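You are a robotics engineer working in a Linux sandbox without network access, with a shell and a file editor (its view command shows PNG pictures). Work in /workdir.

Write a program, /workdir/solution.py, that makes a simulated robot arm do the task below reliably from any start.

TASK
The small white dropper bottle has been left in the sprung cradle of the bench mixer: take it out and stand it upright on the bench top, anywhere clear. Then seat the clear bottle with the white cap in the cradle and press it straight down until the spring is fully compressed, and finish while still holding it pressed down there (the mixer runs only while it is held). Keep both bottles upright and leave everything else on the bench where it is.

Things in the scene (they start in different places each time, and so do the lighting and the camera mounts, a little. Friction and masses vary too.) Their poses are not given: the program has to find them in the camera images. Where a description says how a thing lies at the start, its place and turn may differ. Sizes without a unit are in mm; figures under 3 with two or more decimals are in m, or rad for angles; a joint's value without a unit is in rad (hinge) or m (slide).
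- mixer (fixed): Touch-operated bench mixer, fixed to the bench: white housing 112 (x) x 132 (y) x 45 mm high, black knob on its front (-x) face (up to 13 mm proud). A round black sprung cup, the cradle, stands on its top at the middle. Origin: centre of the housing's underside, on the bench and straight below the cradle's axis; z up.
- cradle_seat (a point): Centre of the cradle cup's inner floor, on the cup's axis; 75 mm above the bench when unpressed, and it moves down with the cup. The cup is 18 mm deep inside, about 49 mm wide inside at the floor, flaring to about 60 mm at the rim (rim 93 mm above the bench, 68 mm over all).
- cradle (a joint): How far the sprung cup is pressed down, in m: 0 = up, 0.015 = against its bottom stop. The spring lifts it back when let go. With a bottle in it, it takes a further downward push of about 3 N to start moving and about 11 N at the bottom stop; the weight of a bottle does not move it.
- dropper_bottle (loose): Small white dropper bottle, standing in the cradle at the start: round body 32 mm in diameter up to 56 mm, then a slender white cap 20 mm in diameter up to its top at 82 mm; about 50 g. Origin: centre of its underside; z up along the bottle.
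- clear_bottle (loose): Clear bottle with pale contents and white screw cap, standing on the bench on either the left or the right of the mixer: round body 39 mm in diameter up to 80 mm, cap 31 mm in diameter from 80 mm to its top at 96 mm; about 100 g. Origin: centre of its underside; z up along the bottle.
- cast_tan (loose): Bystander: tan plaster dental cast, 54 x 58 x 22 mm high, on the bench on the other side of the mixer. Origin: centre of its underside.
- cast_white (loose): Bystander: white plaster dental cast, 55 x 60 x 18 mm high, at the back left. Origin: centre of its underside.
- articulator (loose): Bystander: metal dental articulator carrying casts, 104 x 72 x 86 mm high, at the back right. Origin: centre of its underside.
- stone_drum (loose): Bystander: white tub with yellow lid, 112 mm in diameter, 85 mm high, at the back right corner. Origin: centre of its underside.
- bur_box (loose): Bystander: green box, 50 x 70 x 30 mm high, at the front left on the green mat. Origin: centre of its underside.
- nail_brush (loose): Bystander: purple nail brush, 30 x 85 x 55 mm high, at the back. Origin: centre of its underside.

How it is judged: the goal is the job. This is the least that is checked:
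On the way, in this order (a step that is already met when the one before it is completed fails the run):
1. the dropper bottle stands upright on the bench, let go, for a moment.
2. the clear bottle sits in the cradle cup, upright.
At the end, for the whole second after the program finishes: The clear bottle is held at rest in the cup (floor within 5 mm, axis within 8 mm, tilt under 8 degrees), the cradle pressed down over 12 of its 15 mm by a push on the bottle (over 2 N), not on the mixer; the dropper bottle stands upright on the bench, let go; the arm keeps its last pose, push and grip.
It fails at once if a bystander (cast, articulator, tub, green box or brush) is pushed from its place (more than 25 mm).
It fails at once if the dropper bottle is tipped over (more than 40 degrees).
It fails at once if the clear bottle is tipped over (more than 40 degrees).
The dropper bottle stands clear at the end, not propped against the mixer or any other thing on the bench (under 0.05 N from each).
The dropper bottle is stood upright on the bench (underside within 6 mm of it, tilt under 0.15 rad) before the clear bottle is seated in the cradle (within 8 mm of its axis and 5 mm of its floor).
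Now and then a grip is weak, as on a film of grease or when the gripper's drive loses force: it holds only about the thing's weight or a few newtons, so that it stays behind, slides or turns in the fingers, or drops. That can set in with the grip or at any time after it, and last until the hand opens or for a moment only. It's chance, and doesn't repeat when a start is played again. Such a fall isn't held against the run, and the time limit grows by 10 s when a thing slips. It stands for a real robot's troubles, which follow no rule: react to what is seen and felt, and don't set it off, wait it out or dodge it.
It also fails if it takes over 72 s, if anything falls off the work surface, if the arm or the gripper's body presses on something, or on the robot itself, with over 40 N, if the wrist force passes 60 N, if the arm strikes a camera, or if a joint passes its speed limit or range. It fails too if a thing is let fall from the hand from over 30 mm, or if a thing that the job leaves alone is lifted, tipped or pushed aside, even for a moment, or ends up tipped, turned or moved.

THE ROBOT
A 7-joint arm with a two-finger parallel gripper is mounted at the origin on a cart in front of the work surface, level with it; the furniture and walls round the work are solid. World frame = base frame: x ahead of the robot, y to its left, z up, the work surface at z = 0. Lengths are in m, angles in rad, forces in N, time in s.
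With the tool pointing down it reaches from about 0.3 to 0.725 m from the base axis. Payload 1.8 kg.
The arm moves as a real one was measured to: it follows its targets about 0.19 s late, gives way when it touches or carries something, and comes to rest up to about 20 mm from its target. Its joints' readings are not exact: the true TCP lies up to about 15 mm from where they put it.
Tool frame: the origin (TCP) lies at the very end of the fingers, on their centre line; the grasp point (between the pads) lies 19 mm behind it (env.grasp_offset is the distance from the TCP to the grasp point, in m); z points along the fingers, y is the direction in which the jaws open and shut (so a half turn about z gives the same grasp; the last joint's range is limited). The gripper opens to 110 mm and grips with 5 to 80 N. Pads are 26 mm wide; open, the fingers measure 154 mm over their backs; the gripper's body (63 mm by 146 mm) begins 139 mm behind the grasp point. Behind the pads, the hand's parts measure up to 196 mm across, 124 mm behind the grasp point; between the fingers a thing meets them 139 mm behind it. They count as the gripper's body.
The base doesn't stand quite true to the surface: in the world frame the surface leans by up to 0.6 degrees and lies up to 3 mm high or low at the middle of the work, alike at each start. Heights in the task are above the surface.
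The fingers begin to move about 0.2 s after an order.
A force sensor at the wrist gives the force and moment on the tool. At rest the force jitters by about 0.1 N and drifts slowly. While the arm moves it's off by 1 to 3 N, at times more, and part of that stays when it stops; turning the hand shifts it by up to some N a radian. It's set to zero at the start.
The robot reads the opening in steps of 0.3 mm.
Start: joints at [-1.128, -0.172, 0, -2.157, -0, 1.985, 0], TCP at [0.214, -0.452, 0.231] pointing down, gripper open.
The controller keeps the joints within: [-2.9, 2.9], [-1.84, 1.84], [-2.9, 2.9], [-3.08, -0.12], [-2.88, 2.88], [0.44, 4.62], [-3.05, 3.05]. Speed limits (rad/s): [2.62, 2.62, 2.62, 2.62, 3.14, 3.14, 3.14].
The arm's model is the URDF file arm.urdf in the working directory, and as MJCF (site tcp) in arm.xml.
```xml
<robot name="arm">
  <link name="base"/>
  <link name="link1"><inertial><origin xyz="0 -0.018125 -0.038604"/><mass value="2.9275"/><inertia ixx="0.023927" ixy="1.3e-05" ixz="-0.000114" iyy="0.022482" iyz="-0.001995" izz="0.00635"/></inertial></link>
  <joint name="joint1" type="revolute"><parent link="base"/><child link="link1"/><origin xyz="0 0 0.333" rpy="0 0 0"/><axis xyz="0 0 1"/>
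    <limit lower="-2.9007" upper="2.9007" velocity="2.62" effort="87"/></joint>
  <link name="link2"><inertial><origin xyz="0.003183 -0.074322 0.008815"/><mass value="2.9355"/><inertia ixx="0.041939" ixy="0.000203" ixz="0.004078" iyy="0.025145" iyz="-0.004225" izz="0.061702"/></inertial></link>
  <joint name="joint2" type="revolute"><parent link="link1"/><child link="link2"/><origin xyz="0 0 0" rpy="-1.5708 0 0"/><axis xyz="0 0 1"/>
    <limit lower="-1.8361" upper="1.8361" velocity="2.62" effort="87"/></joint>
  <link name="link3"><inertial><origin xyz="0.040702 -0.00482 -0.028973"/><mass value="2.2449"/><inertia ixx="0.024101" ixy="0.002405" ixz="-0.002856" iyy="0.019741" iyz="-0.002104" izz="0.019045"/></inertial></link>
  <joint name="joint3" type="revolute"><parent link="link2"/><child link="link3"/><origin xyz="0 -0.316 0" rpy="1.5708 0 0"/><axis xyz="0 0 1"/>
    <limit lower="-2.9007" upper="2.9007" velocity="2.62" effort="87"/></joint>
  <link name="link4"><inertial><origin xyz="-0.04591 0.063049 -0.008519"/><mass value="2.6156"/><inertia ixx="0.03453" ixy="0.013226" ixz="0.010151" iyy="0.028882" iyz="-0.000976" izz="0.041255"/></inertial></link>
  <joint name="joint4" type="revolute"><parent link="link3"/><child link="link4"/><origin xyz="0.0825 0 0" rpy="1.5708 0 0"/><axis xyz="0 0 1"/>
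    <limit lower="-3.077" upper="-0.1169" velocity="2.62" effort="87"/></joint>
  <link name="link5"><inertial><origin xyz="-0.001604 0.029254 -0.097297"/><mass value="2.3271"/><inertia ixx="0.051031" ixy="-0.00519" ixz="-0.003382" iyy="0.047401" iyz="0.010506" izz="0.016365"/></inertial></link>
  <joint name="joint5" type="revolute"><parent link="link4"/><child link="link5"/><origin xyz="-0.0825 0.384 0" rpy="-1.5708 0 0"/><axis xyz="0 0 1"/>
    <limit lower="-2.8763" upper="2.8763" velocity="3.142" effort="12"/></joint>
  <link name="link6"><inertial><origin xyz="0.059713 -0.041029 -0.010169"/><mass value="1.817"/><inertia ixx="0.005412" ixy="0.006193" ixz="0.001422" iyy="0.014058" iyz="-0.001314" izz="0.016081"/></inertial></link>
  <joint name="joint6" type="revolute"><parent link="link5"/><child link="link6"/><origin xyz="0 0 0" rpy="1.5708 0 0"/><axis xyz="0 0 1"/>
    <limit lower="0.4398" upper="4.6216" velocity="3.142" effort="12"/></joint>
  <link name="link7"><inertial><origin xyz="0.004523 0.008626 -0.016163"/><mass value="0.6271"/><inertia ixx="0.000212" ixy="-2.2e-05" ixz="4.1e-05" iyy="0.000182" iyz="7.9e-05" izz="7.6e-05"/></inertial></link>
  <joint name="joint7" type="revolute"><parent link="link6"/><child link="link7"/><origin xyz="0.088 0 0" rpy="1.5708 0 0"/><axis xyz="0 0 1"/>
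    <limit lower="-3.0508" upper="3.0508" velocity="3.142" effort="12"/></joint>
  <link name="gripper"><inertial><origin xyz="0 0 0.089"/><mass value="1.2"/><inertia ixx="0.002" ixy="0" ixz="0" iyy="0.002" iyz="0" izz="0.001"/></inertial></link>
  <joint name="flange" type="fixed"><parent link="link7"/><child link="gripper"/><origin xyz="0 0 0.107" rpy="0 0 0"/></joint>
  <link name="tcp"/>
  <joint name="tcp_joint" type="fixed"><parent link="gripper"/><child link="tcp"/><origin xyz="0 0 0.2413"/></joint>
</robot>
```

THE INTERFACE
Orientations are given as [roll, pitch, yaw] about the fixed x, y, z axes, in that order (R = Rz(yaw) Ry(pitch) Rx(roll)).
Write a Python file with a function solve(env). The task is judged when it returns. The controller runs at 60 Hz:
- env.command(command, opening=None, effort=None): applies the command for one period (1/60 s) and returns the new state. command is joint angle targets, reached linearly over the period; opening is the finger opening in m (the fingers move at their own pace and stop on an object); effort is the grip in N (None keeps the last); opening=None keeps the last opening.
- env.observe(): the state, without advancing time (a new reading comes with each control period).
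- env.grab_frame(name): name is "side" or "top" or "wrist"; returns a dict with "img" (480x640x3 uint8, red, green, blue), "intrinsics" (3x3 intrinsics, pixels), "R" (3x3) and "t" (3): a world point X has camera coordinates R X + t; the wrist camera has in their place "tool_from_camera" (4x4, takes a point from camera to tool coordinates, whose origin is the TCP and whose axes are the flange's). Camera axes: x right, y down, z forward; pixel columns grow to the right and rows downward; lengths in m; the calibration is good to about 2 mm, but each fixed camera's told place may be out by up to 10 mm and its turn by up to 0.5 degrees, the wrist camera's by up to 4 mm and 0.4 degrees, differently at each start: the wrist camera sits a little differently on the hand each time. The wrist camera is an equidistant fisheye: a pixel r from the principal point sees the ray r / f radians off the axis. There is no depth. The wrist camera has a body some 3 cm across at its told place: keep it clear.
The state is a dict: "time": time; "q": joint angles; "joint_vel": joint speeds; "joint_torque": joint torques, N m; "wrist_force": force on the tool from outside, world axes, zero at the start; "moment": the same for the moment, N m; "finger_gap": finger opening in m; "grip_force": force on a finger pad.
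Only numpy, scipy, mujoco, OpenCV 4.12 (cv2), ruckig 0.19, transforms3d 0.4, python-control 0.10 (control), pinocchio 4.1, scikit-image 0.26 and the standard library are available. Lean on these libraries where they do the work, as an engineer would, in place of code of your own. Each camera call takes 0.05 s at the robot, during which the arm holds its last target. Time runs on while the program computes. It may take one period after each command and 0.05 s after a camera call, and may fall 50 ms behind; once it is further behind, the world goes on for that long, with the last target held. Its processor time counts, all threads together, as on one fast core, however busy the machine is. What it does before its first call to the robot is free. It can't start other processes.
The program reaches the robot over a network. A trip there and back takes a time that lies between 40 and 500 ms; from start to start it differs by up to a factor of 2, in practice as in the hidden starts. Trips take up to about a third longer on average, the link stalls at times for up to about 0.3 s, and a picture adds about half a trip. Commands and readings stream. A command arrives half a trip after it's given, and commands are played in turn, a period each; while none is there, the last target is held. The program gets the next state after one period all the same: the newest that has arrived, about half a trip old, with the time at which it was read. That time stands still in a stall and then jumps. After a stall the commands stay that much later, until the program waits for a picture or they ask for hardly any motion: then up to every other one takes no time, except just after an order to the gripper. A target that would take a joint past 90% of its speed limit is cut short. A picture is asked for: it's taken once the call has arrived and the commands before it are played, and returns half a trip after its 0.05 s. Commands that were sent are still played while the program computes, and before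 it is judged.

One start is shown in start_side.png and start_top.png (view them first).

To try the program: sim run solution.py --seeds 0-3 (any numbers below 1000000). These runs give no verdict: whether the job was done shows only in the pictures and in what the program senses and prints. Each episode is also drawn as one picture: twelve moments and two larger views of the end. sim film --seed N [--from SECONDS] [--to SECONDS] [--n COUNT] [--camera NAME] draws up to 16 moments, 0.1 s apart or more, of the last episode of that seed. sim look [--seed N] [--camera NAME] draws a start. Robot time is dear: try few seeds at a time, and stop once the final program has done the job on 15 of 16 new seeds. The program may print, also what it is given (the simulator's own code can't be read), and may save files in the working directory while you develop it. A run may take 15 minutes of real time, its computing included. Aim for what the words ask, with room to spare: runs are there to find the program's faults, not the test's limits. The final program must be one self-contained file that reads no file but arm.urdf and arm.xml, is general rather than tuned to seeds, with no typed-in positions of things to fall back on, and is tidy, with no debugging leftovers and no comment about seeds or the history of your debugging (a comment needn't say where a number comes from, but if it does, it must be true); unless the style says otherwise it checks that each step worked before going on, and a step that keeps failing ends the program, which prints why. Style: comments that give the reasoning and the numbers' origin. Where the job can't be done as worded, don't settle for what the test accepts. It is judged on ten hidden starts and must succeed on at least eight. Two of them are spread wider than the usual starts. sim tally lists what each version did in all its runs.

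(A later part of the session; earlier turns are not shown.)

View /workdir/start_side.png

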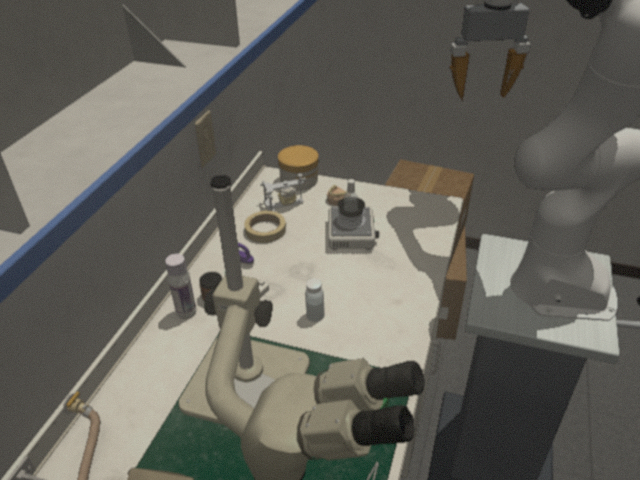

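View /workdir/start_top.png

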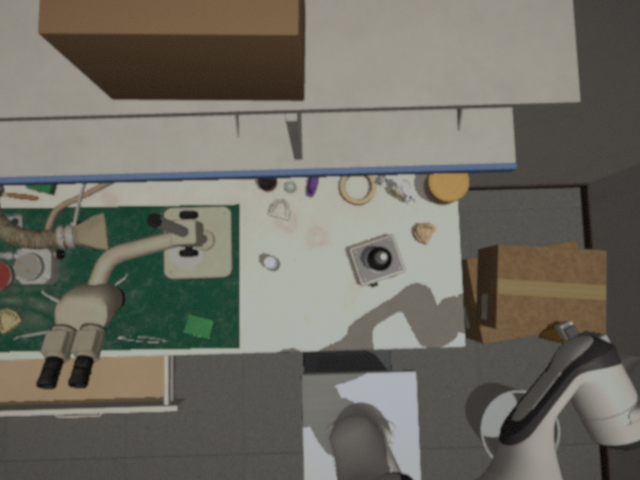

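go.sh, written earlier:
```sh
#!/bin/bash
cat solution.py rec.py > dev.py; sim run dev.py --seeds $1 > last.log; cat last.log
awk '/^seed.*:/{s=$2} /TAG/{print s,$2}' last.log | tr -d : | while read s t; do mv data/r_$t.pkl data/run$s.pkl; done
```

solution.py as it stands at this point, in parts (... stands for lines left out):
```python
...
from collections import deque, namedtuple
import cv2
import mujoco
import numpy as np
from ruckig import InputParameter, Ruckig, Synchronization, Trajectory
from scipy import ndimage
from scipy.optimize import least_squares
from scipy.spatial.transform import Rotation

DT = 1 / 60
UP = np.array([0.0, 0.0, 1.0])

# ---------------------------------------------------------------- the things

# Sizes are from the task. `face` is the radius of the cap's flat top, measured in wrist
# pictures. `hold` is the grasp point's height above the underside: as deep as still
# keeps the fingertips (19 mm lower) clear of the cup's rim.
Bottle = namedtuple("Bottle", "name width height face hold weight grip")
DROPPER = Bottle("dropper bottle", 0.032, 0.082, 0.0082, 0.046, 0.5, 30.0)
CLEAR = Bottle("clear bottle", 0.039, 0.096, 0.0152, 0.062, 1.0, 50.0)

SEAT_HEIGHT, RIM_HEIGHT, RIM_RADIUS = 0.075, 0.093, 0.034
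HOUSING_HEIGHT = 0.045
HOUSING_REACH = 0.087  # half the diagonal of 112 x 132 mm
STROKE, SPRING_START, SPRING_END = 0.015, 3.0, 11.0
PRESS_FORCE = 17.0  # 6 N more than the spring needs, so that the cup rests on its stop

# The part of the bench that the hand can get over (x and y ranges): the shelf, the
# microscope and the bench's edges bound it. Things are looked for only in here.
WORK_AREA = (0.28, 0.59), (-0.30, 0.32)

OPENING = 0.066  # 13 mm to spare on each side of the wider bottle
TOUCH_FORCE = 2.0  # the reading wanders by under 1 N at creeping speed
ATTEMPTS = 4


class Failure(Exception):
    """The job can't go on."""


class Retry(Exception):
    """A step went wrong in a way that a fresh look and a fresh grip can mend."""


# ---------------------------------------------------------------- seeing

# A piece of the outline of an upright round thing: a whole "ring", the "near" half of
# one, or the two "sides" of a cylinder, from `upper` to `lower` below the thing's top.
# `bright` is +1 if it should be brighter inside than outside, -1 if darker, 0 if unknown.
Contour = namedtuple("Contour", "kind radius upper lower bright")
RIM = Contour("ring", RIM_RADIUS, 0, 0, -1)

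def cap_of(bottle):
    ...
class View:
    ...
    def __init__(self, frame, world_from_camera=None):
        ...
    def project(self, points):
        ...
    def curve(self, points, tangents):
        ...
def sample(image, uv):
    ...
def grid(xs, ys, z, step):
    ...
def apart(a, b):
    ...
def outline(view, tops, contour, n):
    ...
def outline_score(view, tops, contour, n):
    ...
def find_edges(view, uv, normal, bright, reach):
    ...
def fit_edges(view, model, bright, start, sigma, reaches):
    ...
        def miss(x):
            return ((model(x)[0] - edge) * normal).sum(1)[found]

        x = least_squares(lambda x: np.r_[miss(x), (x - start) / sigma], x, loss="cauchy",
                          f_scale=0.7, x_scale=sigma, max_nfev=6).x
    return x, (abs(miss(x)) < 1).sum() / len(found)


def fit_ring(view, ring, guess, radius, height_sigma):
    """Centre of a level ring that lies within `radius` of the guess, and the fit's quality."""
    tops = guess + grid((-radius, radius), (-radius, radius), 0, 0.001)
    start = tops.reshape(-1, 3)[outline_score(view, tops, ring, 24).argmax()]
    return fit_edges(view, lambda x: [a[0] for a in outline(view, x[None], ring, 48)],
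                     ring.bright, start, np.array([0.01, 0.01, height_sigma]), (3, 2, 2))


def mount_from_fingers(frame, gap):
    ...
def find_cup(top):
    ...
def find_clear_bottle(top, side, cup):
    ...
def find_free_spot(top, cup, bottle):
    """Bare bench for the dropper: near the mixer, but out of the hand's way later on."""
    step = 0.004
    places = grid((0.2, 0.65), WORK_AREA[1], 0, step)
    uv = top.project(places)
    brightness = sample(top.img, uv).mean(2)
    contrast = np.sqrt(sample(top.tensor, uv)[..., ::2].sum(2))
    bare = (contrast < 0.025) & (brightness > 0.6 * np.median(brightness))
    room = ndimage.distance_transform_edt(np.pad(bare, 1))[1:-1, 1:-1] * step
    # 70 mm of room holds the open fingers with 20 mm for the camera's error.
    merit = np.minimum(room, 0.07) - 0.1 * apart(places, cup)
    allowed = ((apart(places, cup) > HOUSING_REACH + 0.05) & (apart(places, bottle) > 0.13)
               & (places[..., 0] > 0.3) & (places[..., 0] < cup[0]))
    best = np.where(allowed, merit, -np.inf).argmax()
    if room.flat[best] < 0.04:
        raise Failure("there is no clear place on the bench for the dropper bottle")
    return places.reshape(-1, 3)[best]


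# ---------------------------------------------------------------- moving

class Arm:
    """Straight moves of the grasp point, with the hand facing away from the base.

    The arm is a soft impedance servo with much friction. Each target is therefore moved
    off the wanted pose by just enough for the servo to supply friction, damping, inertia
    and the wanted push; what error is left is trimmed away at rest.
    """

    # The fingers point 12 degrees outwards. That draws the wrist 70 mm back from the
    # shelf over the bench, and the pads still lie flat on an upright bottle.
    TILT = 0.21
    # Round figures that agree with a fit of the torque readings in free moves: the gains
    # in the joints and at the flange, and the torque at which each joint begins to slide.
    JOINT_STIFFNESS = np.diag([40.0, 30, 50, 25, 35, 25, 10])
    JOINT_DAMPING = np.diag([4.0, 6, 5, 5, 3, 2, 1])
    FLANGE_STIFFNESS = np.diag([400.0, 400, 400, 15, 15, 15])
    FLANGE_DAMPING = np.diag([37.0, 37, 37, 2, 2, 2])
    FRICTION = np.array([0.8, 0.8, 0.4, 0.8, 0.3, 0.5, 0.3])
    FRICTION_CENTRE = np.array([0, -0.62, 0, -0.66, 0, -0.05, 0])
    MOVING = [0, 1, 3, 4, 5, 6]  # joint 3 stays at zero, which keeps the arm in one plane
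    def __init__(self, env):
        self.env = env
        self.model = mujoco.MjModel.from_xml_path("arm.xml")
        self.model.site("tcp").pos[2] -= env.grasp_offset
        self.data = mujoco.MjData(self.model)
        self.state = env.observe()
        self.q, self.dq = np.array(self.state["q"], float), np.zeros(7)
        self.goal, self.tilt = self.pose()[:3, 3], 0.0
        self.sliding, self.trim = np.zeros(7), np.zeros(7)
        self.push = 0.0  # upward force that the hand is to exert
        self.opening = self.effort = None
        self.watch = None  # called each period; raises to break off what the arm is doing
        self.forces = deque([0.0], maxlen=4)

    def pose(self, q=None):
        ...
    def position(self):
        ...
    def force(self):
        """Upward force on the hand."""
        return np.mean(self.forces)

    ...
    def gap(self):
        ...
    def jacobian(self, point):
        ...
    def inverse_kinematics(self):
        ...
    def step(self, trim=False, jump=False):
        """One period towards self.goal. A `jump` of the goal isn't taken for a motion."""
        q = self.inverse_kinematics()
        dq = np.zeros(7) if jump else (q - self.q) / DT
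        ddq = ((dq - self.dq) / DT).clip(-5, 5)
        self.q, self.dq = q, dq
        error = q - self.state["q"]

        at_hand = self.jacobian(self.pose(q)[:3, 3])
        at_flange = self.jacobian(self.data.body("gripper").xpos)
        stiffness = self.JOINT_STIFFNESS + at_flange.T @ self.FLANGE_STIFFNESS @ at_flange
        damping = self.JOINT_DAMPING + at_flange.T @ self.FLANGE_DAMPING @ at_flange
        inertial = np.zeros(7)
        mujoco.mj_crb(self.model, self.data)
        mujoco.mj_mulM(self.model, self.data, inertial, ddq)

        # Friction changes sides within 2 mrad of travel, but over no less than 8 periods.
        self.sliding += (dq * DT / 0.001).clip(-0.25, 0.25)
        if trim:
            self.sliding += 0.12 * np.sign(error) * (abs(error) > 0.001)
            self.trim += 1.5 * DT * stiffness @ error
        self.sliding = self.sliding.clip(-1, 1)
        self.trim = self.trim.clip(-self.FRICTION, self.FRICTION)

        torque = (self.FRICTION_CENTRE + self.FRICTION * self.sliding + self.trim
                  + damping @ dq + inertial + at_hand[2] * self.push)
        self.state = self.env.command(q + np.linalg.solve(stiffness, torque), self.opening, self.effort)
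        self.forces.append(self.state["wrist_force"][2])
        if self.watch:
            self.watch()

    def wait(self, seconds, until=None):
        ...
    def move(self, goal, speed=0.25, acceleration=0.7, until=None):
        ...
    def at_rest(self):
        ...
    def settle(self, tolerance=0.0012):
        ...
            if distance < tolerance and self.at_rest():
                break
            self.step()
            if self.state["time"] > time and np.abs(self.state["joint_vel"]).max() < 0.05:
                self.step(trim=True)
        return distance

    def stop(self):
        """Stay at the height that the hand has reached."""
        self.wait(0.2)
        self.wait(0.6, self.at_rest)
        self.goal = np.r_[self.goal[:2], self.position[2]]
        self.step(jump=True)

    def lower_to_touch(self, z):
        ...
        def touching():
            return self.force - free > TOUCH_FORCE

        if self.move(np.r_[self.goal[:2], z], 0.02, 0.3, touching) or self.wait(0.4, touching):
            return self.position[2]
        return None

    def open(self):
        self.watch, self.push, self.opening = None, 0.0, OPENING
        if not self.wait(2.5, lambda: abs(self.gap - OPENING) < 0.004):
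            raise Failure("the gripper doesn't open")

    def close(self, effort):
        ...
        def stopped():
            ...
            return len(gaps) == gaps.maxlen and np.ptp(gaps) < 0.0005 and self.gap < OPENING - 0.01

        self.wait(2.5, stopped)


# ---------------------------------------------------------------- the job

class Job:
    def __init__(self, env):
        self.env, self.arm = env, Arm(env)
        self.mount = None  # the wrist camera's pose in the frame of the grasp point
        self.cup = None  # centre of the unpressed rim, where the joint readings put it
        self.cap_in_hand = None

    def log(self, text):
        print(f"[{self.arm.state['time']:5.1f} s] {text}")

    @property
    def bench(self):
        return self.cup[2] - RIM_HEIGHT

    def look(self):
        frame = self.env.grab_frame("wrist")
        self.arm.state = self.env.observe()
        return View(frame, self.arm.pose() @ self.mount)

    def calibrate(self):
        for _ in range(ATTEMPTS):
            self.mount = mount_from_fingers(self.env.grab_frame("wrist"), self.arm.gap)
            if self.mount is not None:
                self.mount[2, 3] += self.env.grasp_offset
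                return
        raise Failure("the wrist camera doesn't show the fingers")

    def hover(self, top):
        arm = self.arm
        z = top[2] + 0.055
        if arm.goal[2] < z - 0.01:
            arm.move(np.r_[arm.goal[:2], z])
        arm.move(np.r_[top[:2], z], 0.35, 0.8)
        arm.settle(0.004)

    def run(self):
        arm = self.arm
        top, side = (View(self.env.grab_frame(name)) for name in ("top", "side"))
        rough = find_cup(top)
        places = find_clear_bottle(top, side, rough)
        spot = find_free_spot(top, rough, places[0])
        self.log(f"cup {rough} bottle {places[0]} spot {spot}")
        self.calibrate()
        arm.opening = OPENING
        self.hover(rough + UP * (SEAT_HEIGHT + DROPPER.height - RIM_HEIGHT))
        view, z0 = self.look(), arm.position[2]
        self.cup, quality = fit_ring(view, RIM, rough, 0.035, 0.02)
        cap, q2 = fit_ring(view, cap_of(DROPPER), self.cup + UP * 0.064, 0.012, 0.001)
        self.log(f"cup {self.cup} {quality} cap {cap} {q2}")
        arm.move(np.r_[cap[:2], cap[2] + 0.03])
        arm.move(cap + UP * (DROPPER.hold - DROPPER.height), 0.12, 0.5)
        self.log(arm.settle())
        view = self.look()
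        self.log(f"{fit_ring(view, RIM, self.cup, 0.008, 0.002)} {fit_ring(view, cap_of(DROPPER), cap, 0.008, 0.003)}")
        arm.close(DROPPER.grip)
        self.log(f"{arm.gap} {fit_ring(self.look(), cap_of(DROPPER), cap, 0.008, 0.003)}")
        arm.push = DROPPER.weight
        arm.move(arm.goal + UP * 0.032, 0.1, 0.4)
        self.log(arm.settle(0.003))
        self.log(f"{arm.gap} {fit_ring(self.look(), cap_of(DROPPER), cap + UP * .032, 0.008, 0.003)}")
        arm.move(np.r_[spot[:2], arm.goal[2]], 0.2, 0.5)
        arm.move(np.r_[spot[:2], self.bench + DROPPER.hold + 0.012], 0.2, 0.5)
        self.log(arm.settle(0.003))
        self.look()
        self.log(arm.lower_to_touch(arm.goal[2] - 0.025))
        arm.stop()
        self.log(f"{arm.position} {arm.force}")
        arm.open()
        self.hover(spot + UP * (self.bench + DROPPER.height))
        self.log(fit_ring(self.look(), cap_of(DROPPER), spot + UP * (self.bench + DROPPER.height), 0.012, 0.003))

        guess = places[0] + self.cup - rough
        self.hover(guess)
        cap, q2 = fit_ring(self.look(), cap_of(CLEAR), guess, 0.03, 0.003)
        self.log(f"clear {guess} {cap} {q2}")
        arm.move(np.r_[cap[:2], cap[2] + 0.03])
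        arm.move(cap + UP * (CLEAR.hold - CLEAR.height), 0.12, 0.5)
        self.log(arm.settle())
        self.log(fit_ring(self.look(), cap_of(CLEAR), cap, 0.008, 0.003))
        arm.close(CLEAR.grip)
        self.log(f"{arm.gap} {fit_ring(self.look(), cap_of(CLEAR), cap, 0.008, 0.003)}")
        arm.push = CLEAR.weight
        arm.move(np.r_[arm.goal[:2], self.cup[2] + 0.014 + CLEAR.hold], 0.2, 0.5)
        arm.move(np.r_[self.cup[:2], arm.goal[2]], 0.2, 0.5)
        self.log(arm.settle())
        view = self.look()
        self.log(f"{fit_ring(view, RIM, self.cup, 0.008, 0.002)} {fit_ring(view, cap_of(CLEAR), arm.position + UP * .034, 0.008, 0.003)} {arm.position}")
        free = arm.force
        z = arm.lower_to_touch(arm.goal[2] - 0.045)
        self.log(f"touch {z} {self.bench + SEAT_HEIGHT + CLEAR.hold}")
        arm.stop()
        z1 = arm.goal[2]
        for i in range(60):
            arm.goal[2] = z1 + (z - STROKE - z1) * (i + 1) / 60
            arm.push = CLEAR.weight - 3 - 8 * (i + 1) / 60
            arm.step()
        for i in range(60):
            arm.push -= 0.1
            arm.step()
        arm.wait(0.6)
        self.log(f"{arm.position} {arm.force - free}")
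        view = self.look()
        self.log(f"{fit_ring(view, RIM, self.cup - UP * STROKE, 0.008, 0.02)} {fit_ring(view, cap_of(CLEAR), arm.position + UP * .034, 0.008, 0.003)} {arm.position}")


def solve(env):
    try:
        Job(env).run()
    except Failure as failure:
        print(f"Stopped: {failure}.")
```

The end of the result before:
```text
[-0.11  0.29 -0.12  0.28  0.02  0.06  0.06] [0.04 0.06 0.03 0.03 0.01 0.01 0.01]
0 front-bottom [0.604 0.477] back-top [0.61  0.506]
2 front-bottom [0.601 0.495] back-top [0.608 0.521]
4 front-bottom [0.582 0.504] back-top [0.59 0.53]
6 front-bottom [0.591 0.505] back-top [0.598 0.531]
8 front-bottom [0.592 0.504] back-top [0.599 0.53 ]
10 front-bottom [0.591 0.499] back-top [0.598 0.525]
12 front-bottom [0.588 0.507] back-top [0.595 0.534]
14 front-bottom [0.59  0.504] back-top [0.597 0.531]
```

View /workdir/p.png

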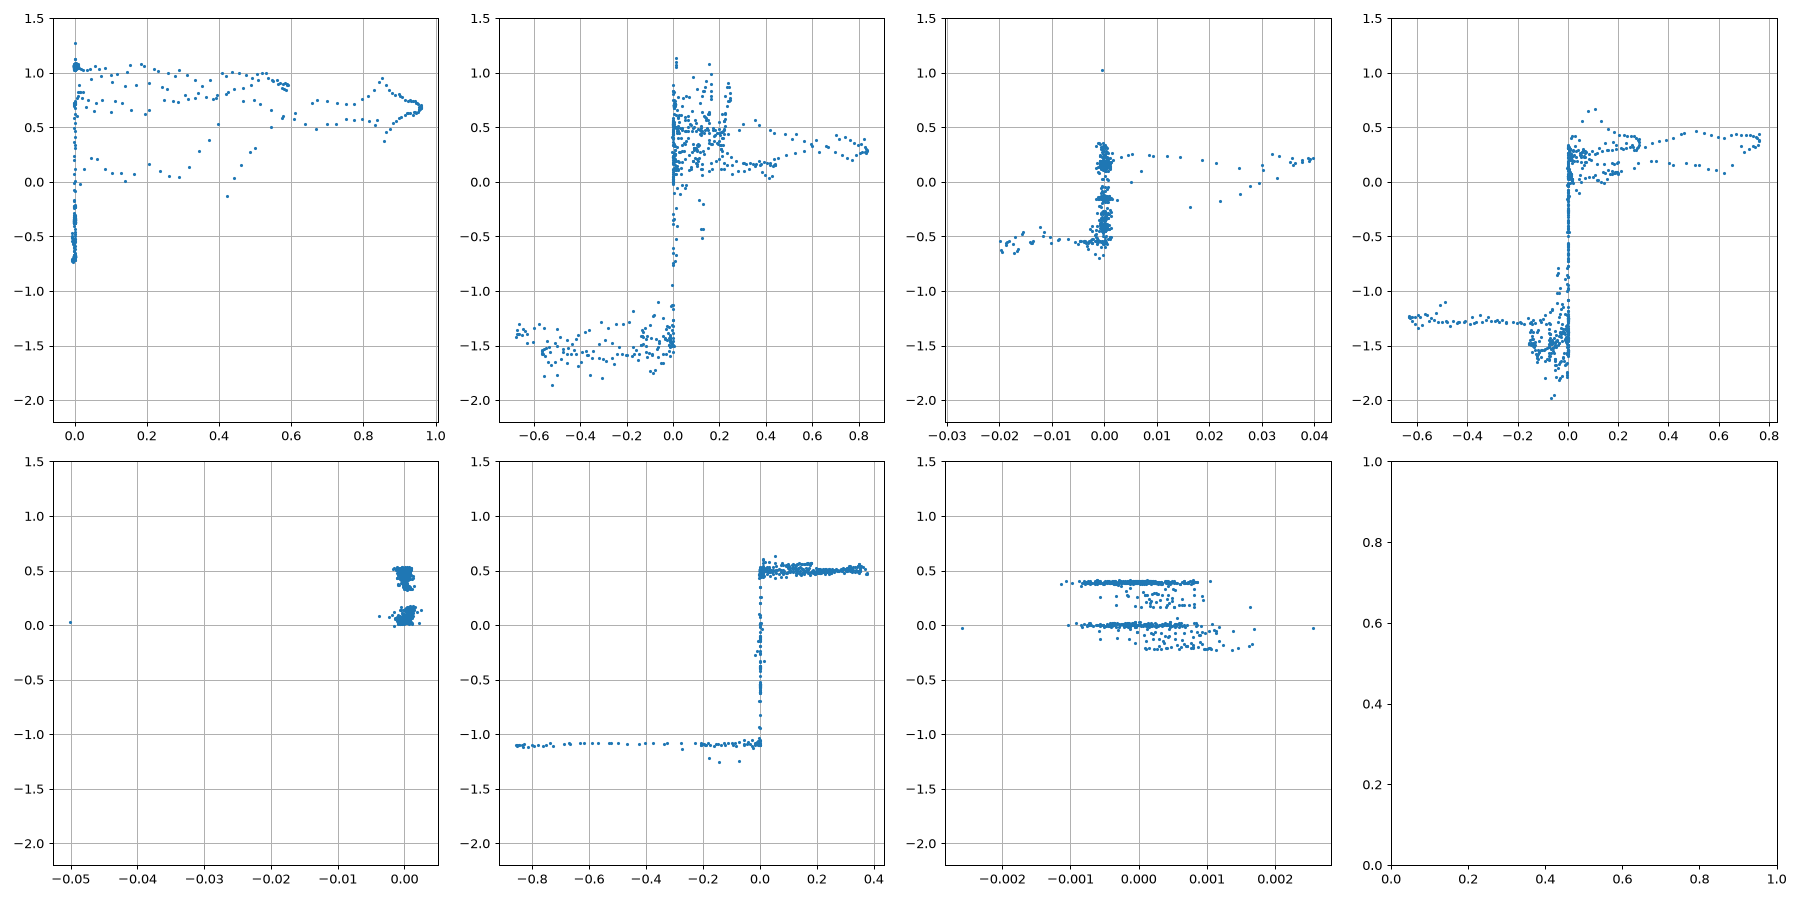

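```bash
cd /workdir; python - <<'E'
s=open('solution.py').read()
def rep(a,b):
    global s
    assert s.count(a)==1,a
    s=s.replace(a,b)
rep('''# pictures. `hold` is the grasp point's height above the underside: as deep as still
# keeps the fingertips (19 mm lower) clear of the cup's rim.
Bottle = namedtuple("Bottle", "name width height face hold weight grip")
DROPPER = Bottle("dropper bottle", 0.032, 0.082, 0.0082, 0.046, 0.5, 30.0)''',
'''# pictures. `hold` is the grasp point's height above the underside: on the body, above
# the centre of mass, and with the fingertips 12 mm or more over the rim when in the cup.
Bottle = namedtuple("Bottle", "name width height face hold weight grip")
DROPPER = Bottle("dropper bottle", 0.032, 0.082, 0.0082, 0.052, 0.5, 30.0)''')
rep('''OPENING = 0.066  # 13 mm to spare on each side of the wider bottle
TOUCH_FORCE = 2.0  # the reading wanders by under 1 N at creeping speed
ATTEMPTS = 4
''','''OPENING = 0.066  # 13 mm to spare on each side of the wider bottle
FINGERTIP = 0.022  # the tilted fingers' lowest corner below the grasp point
PAD_GIVE = 0.078e-3  # measured: the opening reads this much less for each newton of grip
HOVER = 0.055  # grasp point above a thing's top: 33 mm under the tips, for 15 mm of arm error
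TOUCH_FORCE = 2.0  # the reading wanders by under 1 N at creeping speed
BUMP_FORCE = 7.0  # well over the 3 N by which it is off in faster moves
ATTEMPTS = 4
''')
rep('''# ---------------------------------------------------------------- seeing
''','''class Slid(Exception):
    """The fingers have closed further: the bottle's body has slid out from between them."""


# ---------------------------------------------------------------- seeing
''')
rep('''def fit_ring(view, ring, guess, radius, height_sigma):
    """Centre of a level ring that lies within `radius` of the guess, and the fit's quality."""
    tops = guess + grid((-radius, radius), (-radius, radius), 0, 0.001)
''','''def fit_ring(view, ring, guess, radius, height_sigma, heights=(0.0,)):
    """Centre of a level ring that lies within `radius` of the guess, and the fit's quality.

    The search is made at each of `heights` over the guess; the ring's apparent size then
    refines the height.
    """
    tops = guess + np.array([grid((-radius, radius), (-radius, radius), z, 0.001) for z in heights])
''')
rep('''    allowed = ((apart(places, cup) > HOUSING_REACH + 0.05) & (apart(places, bottle) > 0.13)
               & (places[..., 0] > 0.3) & (places[..., 0] < cup[0]))
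''','''    way = np.min([apart(places, p) for p in np.linspace(bottle, cup, 12)], 0)
    allowed = ((apart(places, cup) > HOUSING_REACH + 0.05) & (apart(places, bottle) > 0.13)
               & (way > 0.07) & (places[..., 0] > 0.3) & (places[..., 0] < cup[0]))
''')
rep('''    FRICTION = np.array([0.8, 0.8, 0.4, 0.8, 0.3, 0.5, 0.3])
    FRICTION_CENTRE = np.array([0, -0.62, 0, -0.66, 0, -0.05, 0])
''','''    FRICTION = np.array([0.8, 0.85, 0.4, 0.78, 0.4, 0.77, 0.3])
    FRICTION_CENTRE = np.array([0, -0.6, 0, -0.62, 0, -0.3, 0])
''')
rep('''        self.trim = self.trim.clip(-self.FRICTION, self.FRICTION)
''','''        # A trim is good for one place and direction only, so it fades as the joint travels.
        self.trim = self.trim.clip(-self.FRICTION, self.FRICTION) * np.exp(-abs(dq) * DT / 0.03)
''')
rep('''        self.forces = deque([0.0], maxlen=4)
''','''        self.forces = deque([0.0], maxlen=12)
''')
rep('''        """Upward force on the hand."""
        return np.mean(self.forces)
''','''        """Upward force on the hand, over the last 4 periods."""
        return np.mean(list(self.forces)[-4:])

    @property
    def steady_force(self):
        return np.mean(self.forces)
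''')
a=s.index('    def stop(self):');b=s.index('    def open(self):')
s=s[:a]+'''    def come_to_rest(self):
        self.wait(0.2)
        self.wait(0.6, self.at_rest)

    def stay(self):
        """Stop pushing and keep the height that the hand has reached."""
        self.goal, self.push = np.r_[self.goal[:2], self.position[2]], 0.0
        self.step(jump=True)

    def move_to_height(self, z, **limits):
        return self.move(np.r_[self.goal[:2], z], **limits)

    def lower_to_touch(self, z):
        """Creep down, to z at the lowest. Returns the height of first contact, or None."""
        free = self.steady_force

        def touching():
            return self.force - free > TOUCH_FORCE

        for _ in range(ATTEMPTS):
            if not (self.move_to_height(z, speed=0.025, acceleration=0.3, until=touching)
                    or self.wait(0.4, touching)):
                break
            height = self.position[2]
            self.come_to_rest()
            if self.force - free > TOUCH_FORCE / 2:  # a true contact outlasts the motion
                return height
        return None

'''+s[b:]
a=s.index('class Job:')
s=s[:a]+'''class Job:
    def __init__(self, env):
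        self.env, self.arm = env, Arm(env)
        self.mount = None  # the wrist camera's pose on the hand
        self.twist = np.eye(4)  # how the hand is turned from where the joint readings put it
        self.cup = None  # centre of the unpressed rim
        self.spot = None  # where the dropper bottle is to stand
        # The held bottle, in the hand's frame: its cap when gripped, and its underside now.
        self.cap = self.foot = None

    def run(self):
        rough_cup, rough_bottles = self.survey()
        self.calibrate()
        self.measure_cup(rough_cup)
        shift = self.cup - rough_cup  # from the top camera's world to the arm's
        self.spot += shift
        self.handle(DROPPER, self.top_in_cup(DROPPER), self.stand_dropper)
        top = self.find(CLEAR, [place + shift for place in rough_bottles], 0.03)
        self.handle(CLEAR, top, self.seat_and_press)

    def handle(self, bottle, top, work):
        """Take a bottle and do the work with it, with a fresh grip whenever that goes wrong."""
        for attempt in range(1, ATTEMPTS + 1):
            try:
                self.take(bottle, top)
                return work()
            except Retry as trouble:
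                if attempt == ATTEMPTS:
                    raise Failure(f"after {ATTEMPTS} tries, {trouble}")
                self.log(f"{trouble}; trying again")
                top = self.find_again(bottle)

    def log(self, text):
        print(f"[{self.arm.state['time']:4.1f} s] {text}")

    # ---- where things are, in the world as the joint readings have it

    @property
    def bench(self):
        return self.cup[2] - RIM_HEIGHT

    @property
    def hand(self):
        return self.arm.pose() @ self.twist

    @property
    def hang(self):
        """From the grasp point to the held bottle's underside."""
        return self.hand[:3, :3] @ self.foot

    def top_in_cup(self, bottle):
        return self.cup + UP * (SEAT_HEIGHT - RIM_HEIGHT + bottle.height)

    def support_under(self, point):
        return self.bench + SEAT_HEIGHT * (apart(point, self.cup) < RIM_RADIUS)

    # ---- looking

    def look(self):
        frame = self.env.grab_frame("wrist")
        self.arm.state = self.env.observe()
        return View(frame, self.hand @ self.mount)

    def hover(self, top):
        arm, z = self.arm, top[2] + HOVER
        if arm.goal[2] < z - 0.02:
            arm.move_to_height(z)
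        arm.move(np.r_[top[:2], z], speed=0.35, acceleration=0.8)
        arm.settle(0.005)

    def survey(self):
        top, side = (View(self.env.grab_frame(name)) for name in ("top", "side"))
        cup = find_cup(top)
        bottles = find_clear_bottle(top, side, cup)
        self.spot = find_free_spot(top, cup, bottles[0])
        return cup, bottles

    def calibrate(self):
        for _ in range(ATTEMPTS):
            self.mount = mount_from_fingers(self.env.grab_frame("wrist"), self.arm.gap)
            if self.mount is not None:
                self.mount[2, 3] += self.env.grasp_offset
                return
        raise Failure("the wrist camera doesn't show the fingers")

    def see_rim(self, guess, radius, height_sigma):
        for _ in range(ATTEMPTS):
            centre, quality = fit_ring(self.look(), RIM, guess, radius, height_sigma)
            self.log(f"DBG rim {centre} {quality:.2f}")
            if quality > 0.6:
                return centre
        raise Failure("the wrist camera doesn't show the cup")

    def measure_cup(self, rough):
        """Fit the rim from two heights, which also shows how the hand is really turned.

        The joint readings leave the hand's tilt wrong by a degree or two. That makes the
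        cup seem to wander sideways as the hand comes down, by the tilt times the descent.
        """
        arm = self.arm
        arm.opening = OPENING + 0.014  # wide enough to leave the whole rim in view
        self.cup = rough
        self.hover(self.top_in_cup(DROPPER))
        self.cup = far = self.see_rim(rough, 0.035, 0.02)
        start = arm.position[2]
        self.descend(self.top_in_cup(DROPPER), far[2] + 0.045, 0.003)
        near = self.see_rim(far, 0.008, 0.005)
        wander = (near - far) / (start - arm.position[2])
        turn = Rotation.from_rotvec(np.cross(wander, UP).clip(-0.06, 0.06)).as_matrix()
        axes, origin = arm.pose()[:3, :3], arm.position
        self.twist[:3, :3] = axes.T @ turn @ axes
        self.cup = origin + turn @ (near - origin)
        self.log(f"DBG wander {wander} cup {self.cup}")
        arm.opening = OPENING

    def find(self, bottle, guesses, radius):
        """The top of an upright bottle, seen from above; each guess is tried in turn."""
        for guess in guesses:
            for _ in range(2):
                self.hover(guess)
                top, quality = fit_ring(self.look(), cap_of(bottle), guess, radius, 0.002)
                self.log(f"DBG find {guess} {top} {quality:.2f}")
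                if quality > 0.6:
                    return top
                # From a little nearer the base, the hand's shadow falls elsewhere.
                guess = guess - [0.01, 0, 0]
        raise Failure(f"the {bottle.name} isn't to be seen standing upright")

    def find_again(self, bottle):
        """Let go of a bottle that is supported or lost, and look for it below the hand."""
        arm = self.arm
        arm.open()
        in_cup = self.top_in_cup(bottle)
        on_bench = np.r_[arm.goal[:2], self.bench + bottle.height]
        low = apart(on_bench, self.cup) > HOUSING_REACH
        arm.move_to_height(max(arm.goal[2], (on_bench if low else in_cup)[2] + HOVER))
        arm.settle(0.005)
        view = self.look()
        fits = [fit_ring(view, cap_of(bottle), on_bench, 0.07, 0.002)]
        if not low:
            fits = [f for f in fits if apart(f[0], self.cup) > 0.07]  # not inside the housing
            fits.append(fit_ring(view, cap_of(bottle), in_cup, 0.012, 0.002))
        top, quality = max(fits, key=lambda fit: fit[1])
        self.log(f"DBG again {fits}")
        if quality < 0.5:
            raise Failure(f"the {bottle.name} has fallen over or out of sight")
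        return top if apart(top, arm.goal) < 0.02 else self.find(bottle, [top], 0.012)

    # ---- holding

    def descend(self, top, z, tolerance):
        """Lower the open fingers round a bottle."""
        arm = self.arm
        if arm.goal[2] > top[2] + FINGERTIP + 0.015:
            arm.move(top + UP * (FINGERTIP + 0.008))
        free = arm.steady_force
        if arm.move(np.r_[top[:2], z], speed=0.12, acceleration=0.5,
                    until=lambda: arm.force - free > BUMP_FORCE):
            arm.stay()
            raise Retry("the fingers met something on their way down")
        arm.settle(tolerance)

    def take(self, bottle, top):
        """Grip a standing bottle, and lift it just enough to see that it comes along."""
        arm = self.arm
        z = top[2] - bottle.height + bottle.hold
        if apart(top, self.cup) < HOUSING_REACH + OPENING / 2 + 0.02:
            z = max(z, self.bench + HOUSING_HEIGHT + FINGERTIP + 0.007)
        self.descend(top, z, 0.002)
        seen, quality = fit_ring(self.look(), cap_of(bottle), top, 0.01, 0.002)
        self.log(f"DBG take {top} {seen} {quality:.2f} {arm.position}")
        if quality < 0.5:
            raise Retry(f"the {bottle.name} isn't between the fingers")
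        if apart(seen, arm.position) > 0.0025:
            arm.move(np.r_[seen[:2], z], speed=0.05, acceleration=0.3)
            arm.settle(0.0015)

        arm.close(bottle.grip)
        width = arm.gap + PAD_GIVE * arm.state["grip_force"]
        cap, quality = fit_ring(self.look(), cap_of(bottle), seen, 0.008, 0.003)
        self.log(f"DBG grip {width:.4f} {arm.state['grip_force']:.1f} {cap} {quality:.2f} {arm.position}")
        if abs(width - bottle.width) > 0.003 or quality < 0.45:
            raise Retry(f"the fingers didn't close on the {bottle.name}'s body")
        if arm.state["grip_force"] < bottle.grip / 2:
            raise Retry(f"the grip on the {bottle.name} is weak")
        self.cap = self.hand[:3, :3].T @ (cap - arm.position)
        self.foot = self.foot_under(self.cap, bottle)

        arm.push = bottle.weight
        arm.move_to_height(z + 0.012, speed=0.06, acceleration=0.3)
        arm.come_to_rest()
        if not self.still_firm(bottle, self.look()):
            self.put_down(self.support_under(top))
            raise Retry(f"the {bottle.name} slipped as it was lifted")

    def foot_under(self, cap, bottle):
        """The underside of a plumb bottle; the flat pads keep it in their middle plane."""
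        return (cap - self.hand[:3, :3].T @ UP * bottle.height) * [1, 0, 1]

    def still_firm(self, bottle, view):
        """Whether the bottle sits in the hand as it was gripped. If not, updates self.foot."""
        arm, axes = self.arm, self.hand[:3, :3]
        if arm.gap < 0.008:
            raise Retry(f"the {bottle.name} dropped out of the fingers")
        expected = arm.position + axes @ self.cap
        cap, quality = fit_ring(view, cap_of(bottle), expected, 0.004, 0.005)
        # The cap's place in the picture is known far better than its distance: 4 pixels
        # there are 2 mm sideways, or about 10 mm of sliding along the slanting line of sight.
        pixels = np.linalg.norm(view.project(cap) - view.project(expected))
        self.log(f"DBG firm {(cap - expected) * 1e3} {pixels:.1f}px {quality:.2f} gap {arm.gap:.4f} {arm.state['grip_force']:.1f}")
        if quality > 0.45 and pixels < 3 and abs(cap[2] - expected[2]) < 0.006:
            return arm.state["grip_force"] > bottle.grip / 2

        cap, quality = fit_ring(view, cap_of(bottle), expected, 0.014, 0.005,
                                np.arange(-0.05, 0.03, 0.005))
        self.log(f"DBG moved {(cap - expected) * 1e3} {quality:.2f}")
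        if quality > 0.45:
            # A cap that has moved sideways has turned about the pads, which swings the
            # underside the other way.
            moved = cap - expected
            above = max(cap[2] - arm.position[2], 0.02)
            swing = moved * [1, 1, 0] * bottle.height / above
            self.foot = self.foot_under(axes.T @ (cap - swing - arm.position), bottle)
        return False

    def carry(self, bottle, place):
        """Bring the underside over a place, high enough to pass over the cup's rim."""
        arm = self.arm

        def watch():
            if arm.gap < gap - 0.005:
                raise Slid

        for _ in range(ATTEMPTS):
            gap, arm.watch = arm.gap, watch
            goal = np.r_[place[:2], self.cup[2] + 0.018] - self.hang
            try:
                # Gentle, so that even a grip that holds little more than the weight will do.
                arm.move_to_height(goal[2], speed=0.2, acceleration=0.5)
                arm.move(goal, speed=0.2, acceleration=0.5)
                arm.watch = None
                return
            except Slid:
                arm.watch = None
                arm.come_to_rest()
                self.log(f"the {bottle.name} is sliding in the fingers")
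                self.still_firm(bottle, self.look())
        raise Failure(f"the {bottle.name} keeps sliding in the fingers")

    def put_down(self, level):
        """Lower the bottle onto what lies at about this level, and take the load off.

        A weak grip may give way before any force is felt. The bottle stands all the same
        once the hand has gone 10 mm too far, twice the doubt about the level.
        """
        height = self.arm.lower_to_touch(level - self.hang[2] - 0.01)
        self.log(f"DBG put down {height} expected {level - self.hang[2]:.4f}")
        self.arm.stay()
        self.arm.wait(0.15)

    # ---- the two parts of the job

    def stand_dropper(self):
        arm = self.arm
        self.carry(DROPPER, self.spot)
        # Stop high enough for a bottle that has slid down unfelt, and look before going on.
        arm.move_to_height(self.bench - self.hang[2] + 0.025, speed=0.2, acceleration=0.5)
        arm.come_to_rest()
        self.still_firm(DROPPER, self.look())
        self.put_down(self.bench)
        arm.open()
        top = np.r_[arm.position[:2], self.bench + DROPPER.height]
        self.hover(top)
        seen, quality = fit_ring(self.look(), cap_of(DROPPER), top, 0.015, 0.002)
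        self.log(f"DBG stand {top} {seen} {quality:.2f}")
        if quality < 0.5:
            raise Retry("the dropper bottle isn't to be seen standing where it was put")
        self.log("the dropper bottle stands on the bench")

    def seat_and_press(self):
        arm, floor = self.arm, self.bench + SEAT_HEIGHT
        if apart(arm.goal, self.cup) > RIM_RADIUS:
            self.carry(CLEAR, self.cup)
        for _ in range(ATTEMPTS):
            arm.settle(0.002)
            view = self.look()
            firm = self.still_firm(CLEAR, view)
            # The fingers and the bottle hide about half of the rim, so its height is kept.
            rim, quality = fit_ring(view, RIM, self.cup, 0.005, 0.0005)
            goal = np.r_[((rim if quality > 0.4 else self.cup) - self.hang)[:2], arm.goal[2]]
            self.log(f"DBG seat rim {rim} {quality:.2f} hang {self.hang} goal {goal} at {arm.position}")
            if apart(goal, arm.position) > 0.002:
                arm.move(goal, speed=0.05, acceleration=0.3)
                arm.settle(0.0015)
            if not firm:
                self.put_down(floor)
                raise Retry("the clear bottle slipped on its way to the cup")

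            free, seated = arm.steady_force, floor - self.hang[2]
            contact = arm.lower_to_touch(seated - 0.008)
            self.log(f"DBG contact {contact} expected {seated:.4f} at {arm.position}")
            if contact is None:
                arm.stay()
                raise Retry("the cup's floor wasn't felt through the grip")
            if contact < seated + 0.007:  # the rim would have been met 18 mm early
                return self.press(contact, free)
            self.log("the clear bottle touched too early; lifting it to aim again")
            arm.move_to_height(contact + 0.012, speed=0.06, acceleration=0.3)
        raise Failure("the clear bottle doesn't go into the cup")

    def press(self, contact, free):
        """Push the cup down onto its stop, and check by force, travel and sight that it is there."""
        arm = self.arm

        def giving_way():
            wanted = CLEAR.weight - arm.push
            return (arm.position[2] < contact - STROKE - 0.005
                    or arm.force - free < wanted - 6)

        def follow_spring():
            share = np.clip((contact - arm.goal[2]) / STROKE, 0, 1)
            arm.push = CLEAR.weight - SPRING_START - share * (SPRING_END - SPRING_START)
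            return giving_way()

        def build_up():
            lack = PRESS_FORCE - (arm.force - free)
            arm.push = max(arm.push - np.clip(2 * lack, -6, 6) * DT, -PRESS_FORCE - 6)
            return giving_way()

        arm.stay()
        slipped = (arm.move_to_height(contact - STROKE, speed=0.013, acceleration=0.1, until=follow_spring)
                   or arm.wait(1.4, build_up) or arm.wait(0.3, giving_way))
        if slipped:
            trouble = "the grip gave way under the push"
        else:
            view = self.look()
            rim, quality = fit_ring(view, RIM, self.cup - UP * STROKE, 0.004, 0.01)
            load, travel = arm.steady_force - free, contact - arm.position[2]
            off_axis = apart(arm.position + self.hang, rim if quality > 0.4 else self.cup)
            report = (f"{load:.1f} N, {travel * 1e3:.1f} mm of travel, "
                      f"{off_axis * 1e3:.1f} mm off the cup's axis")
            self.log(f"DBG pressed rim {(rim - self.cup) * 1e3} {quality:.2f}")
            if not self.still_firm(CLEAR, view) or arm.wait(0.2, giving_way):
                trouble = "the clear bottle slipped under the push"
            elif load < SPRING_END + 3 or travel < STROKE - 0.003 or off_axis > 0.007:
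                trouble = f"the cup isn't pressed home ({report})"
            else:
                return self.log(f"holding the clear bottle pressed down: {report}")
        # Let the spring rise before letting go, or it would toss the bottle.
        arm.stay()
        arm.move_to_height(max(contact, arm.goal[2]), speed=0.03, acceleration=0.2)
        raise Retry(trouble)


def solve(env):
    try:
        Job(env).run()
    except (Failure, Retry) as reason:
        print(f"Stopped: {reason}.")
'''
open('solution.py','w').write(s)
E
python -c "
import numpy as np
from scipy.spatial.transform import Rotation as R
# check the sign of the twist: FK frame off by small turn E about G
E=R.from_rotvec([.02,-.03,0]).as_matrix();c=np.array([0,0,0.]);UP=np.array([0,0,1.])
m=lambda h:UP*h+E@(c-UP*h)
w=(m(.045)-m(.12))/(.075);T=R.from_rotvec(np.cross(w,UP)).as_matrix();print(m(.045),UP*.045+T@(m(.045)-UP*.045))"
```

```text
[1.34970752e-03 8.99805013e-04 2.92468314e-05] [2.92480988e-07 1.94987325e-07 1.37295036e-12]
```

```bash
cd /workdir; python - <<'E'
s=open('solution.py').read()
a='''        arm.move_to_height(max(contact, arm.goal[2]), speed=0.03, acceleration=0.2)
'''
b='''        arm.move_to_height(contact, speed=0.02, acceleration=0.2,
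                           until=lambda: arm.force - free < TOUCH_FORCE)
'''
assert a in s
open('solution.py','w').write(s.replace(a,b))
E
./go.sh 4; ./go.sh 11; ./go.sh 14
```

```text
seed 4: ran (30.13 s, 0.31 s of it while the program computed)
  peaks (forces smoothed over 0.04 s; joint_speed as a share of its limit): {'wrist_N': 15.62, 'joint_speed': 0.38}
  printed:
    [ 3.0 s] DBG rim [0.5344 0.0201 0.0912] 1.00
    [ 5.1 s] DBG rim [0.5331 0.0212 0.0932] 0.98
    [ 5.1 s] DBG wander [-0.0177  0.0145  0.0268] cup [0.5323 0.0218 0.0933]
    [ 5.9 s] DBG take [0.5323 0.0218 0.1573] [0.5312 0.0199 0.1574] 1.00 [0.532  0.0219 0.1274]
    [ 6.7 s] DBG grip 0.0310 30.0 [0.5312 0.023  0.1576] 1.00 [0.5321 0.0218 0.1274]
    [ 7.7 s] DBG firm [-0.1232  0.0514 -0.6892] 0.1px 1.00 gap 0.0286 30.0
    [11.1 s] DBG firm [-0.3106  0.2561 -1.6443] 0.1px 1.00 gap 0.0286 30.0
    [12.7 s] DBG put down 0.04921480256424457 expected 0.0521
    [14.8 s] DBG stand [0.3973 0.0412 0.0823] [0.3958 0.0411 0.0705] 1.00
    [14.8 s] the dropper bottle stands on the bench
    [16.5 s] DBG find [ 0.4803 -0.2002  0.0963] [ 0.482  -0.2088  0.1009] 0.88
    [18.4 s] DBG take [ 0.482  -0.2088  0.1009] [ 0.4824 -0.208   0.0966] 0.98 [ 0.4812 -0.2085  0.0679]
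    [19.1 s] DBG grip 0.0389 49.9 [ 0.4823 -0.209   0.0972] 0.98 [ 0.4813 -0.2086  0.0678]
    [20.1 s] DBG firm [-0.1076  0.094  -0.5311] 0.1px 0.94 gap 0.0350 49.9
    [23.3 s] DBG firm [ 0.0832 -0.1738  0.6387] 0.2px 0.96 gap 0.0350 49.9
    [23.3 s] DBG seat rim [0.5322 0.0215 0.0933] 0.56 hang [ 0.001   0.0011 -0.0666] goal [0.5312 0.0204 0.1779] at [0.5306 0.0211 0.1779]
    [25.2 s] DBG contact 0.1422885560011465 expected 0.1419 at [0.5308 0.0212 0.1422]
    [28.6 s] DBG pressed rim [ -0.3159  -0.1781 -13.2106] 0.65
    [28.6 s] DBG firm [ 0.2601 -0.5643  3.3121] 0.8px 0.96 gap 0.0350 50.0
    [28.8 s] holding the clear bottle pressed down: 16.8 N, 15.0 mm of travel, 1.2 mm off the cup's axis
    TAG 3f6d5f34
seed 4 drawn, picture: /workdir/pics/film_22_4.png
1 run
seed 11: ran (31.08 s, 0.22 s of it while the program computed)
  peaks (forces smoothed over 0.04 s; joint_speed as a share of its limit): {'wrist_N': 16.02, 'joint_speed': 0.37}
  printed:
    [ 2.8 s] DBG rim [ 0.4896 -0.0993  0.0897] 1.00
    [ 4.9 s] DBG rim [ 0.4885 -0.0974  0.0928] 0.92
    [ 4.9 s] DBG wander [-0.0143  0.0246  0.0413] cup [ 0.4879 -0.0964  0.0929]
    [ 5.8 s] DBG take [ 0.4879 -0.0964  0.1569] [ 0.4834 -0.0929  0.1568] 1.00 [ 0.4878 -0.0955  0.127 ]
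    [ 7.2 s] DBG grip 0.0310 30.0 [ 0.4839 -0.0912  0.1565] 0.94 [ 0.4839 -0.092   0.1267]
    [ 8.3 s] DBG firm [-0.0404  0.0647 -0.3004] 0.0px 0.96 gap 0.0286 30.0
    [11.7 s] DBG firm [-0.9165  0.9238 -5.8809] 1.0px 0.98 gap 0.0286 30.0
    [13.5 s] DBG put down 0.05079266933036919 expected 0.0521
    [15.8 s] DBG stand [0.4877 0.0471 0.0819] [0.4858 0.048  0.0633] 1.00
    [15.8 s] the dropper bottle stands on the bench
    [17.6 s] DBG find [ 0.4749 -0.2194  0.0959] [ 0.473  -0.2208  0.0993] 0.96
    [19.6 s] DBG take [ 0.473  -0.2208  0.0993] [ 0.4735 -0.2201  0.0958] 0.92 [ 0.472  -0.2209  0.0747]
    [20.5 s] DBG grip 0.0386 50.0 [ 0.4733 -0.222   0.1002] 0.85 [ 0.472  -0.2209  0.0744]
    [21.5 s] DBG firm [ 0.0566  0.0663 -0.362 ] 0.2px 0.79 gap 0.0347 50.0
    [24.2 s] DBG firm [ 0.1754  0.0625 -0.1919] 0.4px 0.96 gap 0.0347 50.0
    [24.2 s] DBG seat rim [ 0.4877 -0.0965  0.0928] 0.54 hang [ 0.0019  0.0012 -0.0702] goal [ 0.4858 -0.0977  0.1811] at [ 0.4864 -0.0969  0.1812]
    [26.1 s] DBG contact 0.14868466523538298 expected 0.1451 at [ 0.4863 -0.0967  0.1483]
    [29.5 s] DBG pressed rim [ -0.3539   0.2131 -15.6247] 0.62
    [29.5 s] DBG firm [ 0.2    -0.118   0.7187] 0.1px 0.92 gap 0.0347 50.0
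    [29.7 s] holding the clear bottle pressed down: 16.9 N, 15.1 mm of travel, 1.0 mm off the cup's axis
    TAG 5c2e880b
seed 11 drawn, picture: /workdir/pics/film_23_11.png
1 run
seed 14: ran (38.79 s, 0.62 s of it while the program computed)
  peaks (forces smoothed over 0.04 s; joint_speed as a share of its limit): {'wrist_N': 16.53, 'joint_speed': 0.37}
  printed:
    [ 2.9 s] DBG rim [ 0.4587 -0.0547  0.09  ] 1.00
    [ 4.8 s] DBG rim [ 0.4574 -0.0533  0.093 ] 0.98
    [ 4.8 s] DBG wander [-0.0172  0.0189  0.0396] cup [ 0.4566 -0.0525  0.0931]
    [ 5.6 s] DBG take [ 0.4566 -0.0525  0.1571] [ 0.4589 -0.0496  0.1558] 0.98 [ 0.4567 -0.0517  0.1272]
    [ 7.0 s] DBG grip 0.0310 30.0 [ 0.4588 -0.0475  0.1555] 1.00 [ 0.4592 -0.0488  0.1273]
    [ 8.0 s] DBG firm [-0.3872  0.1989 -1.5925] 0.2px 0.94 gap 0.0286 30.0
    [11.4 s] DBG firm [-1.0801  0.7619 -5.9869] 0.8px 0.88 gap 0.0286 30.0
    [13.1 s] DBG put down 0.05054556201898752 expected 0.0539
    [15.2 s] DBG stand [0.4174 0.0875 0.0821] [0.4182 0.0878 0.0815] 0.54
    [15.2 s] the dropper bottle stands on the bench
    [17.2 s] DBG find [0.5206 0.2515 0.0961] [0.5319 0.256  0.1122] 0.67
    [19.1 s] DBG take [0.5319 0.256  0.1122] [0.5358 0.2562 0.113 ] 0.42 [0.531  0.2555 0.0795]
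    [19.1 s] the clear bottle isn't between the fingers; trying again
    [20.3 s] DBG again [(array([0.5332, 0.2571, 0.1054]), np.float64(0.625))]
    [22.4 s] DBG take [0.5332 0.2571 0.1054] [0.5352 0.2569 0.1048] 0.42 [0.5325 0.2562 0.0728]
    [22.4 s] the clear bottle isn't between the fingers; trying again
    [23.6 s] DBG again [(array([0.5334, 0.2572, 0.1045]), np.float64(0.625))]
    [25.7 s] DBG take [0.5334 0.2572 0.1045] [0.5338 0.2571 0.0949] 0.62 [0.5326 0.2562 0.0719]
    [26.5 s] DBG grip 0.0392 50.0 [0.5257 0.2528 0.0952] 0.85 [0.5327 0.2562 0.0718]
    [27.5 s] DBG firm [0.0174 0.1227 0.2021] 0.2px 0.79 gap 0.0353 50.0
    [31.1 s] DBG firm [ 0.691  -0.6802  4.6371] 0.8px 0.85 gap 0.0353 50.0
    [31.1 s] DBG seat rim [ 0.4565 -0.0528  0.093 ] 0.50 hang [-0.0076  0.0022 -0.0726] goal [ 0.4641 -0.055   0.1837] at [ 0.4649 -0.0507  0.1839]
    [33.9 s] DBG contact 0.14556505750522236 expected 0.1477 at [ 0.465  -0.0557  0.1454]
    [37.2 s] DBG pressed rim [ -0.5154   0.0268 -16.8938] 0.52
    [37.2 s] DBG firm [ 0.9303 -0.9292  5.4358] 0.7px 0.83 gap 0.0353 50.0
    [37.4 s] holding the clear bottle pressed down: 16.9 N, 15.2 mm of travel, 1.0 mm off the cup's axis
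    TAG d2b6f5c7
seed 14 drawn, picture: /workdir/pics/film_24_14.png
1 run
```

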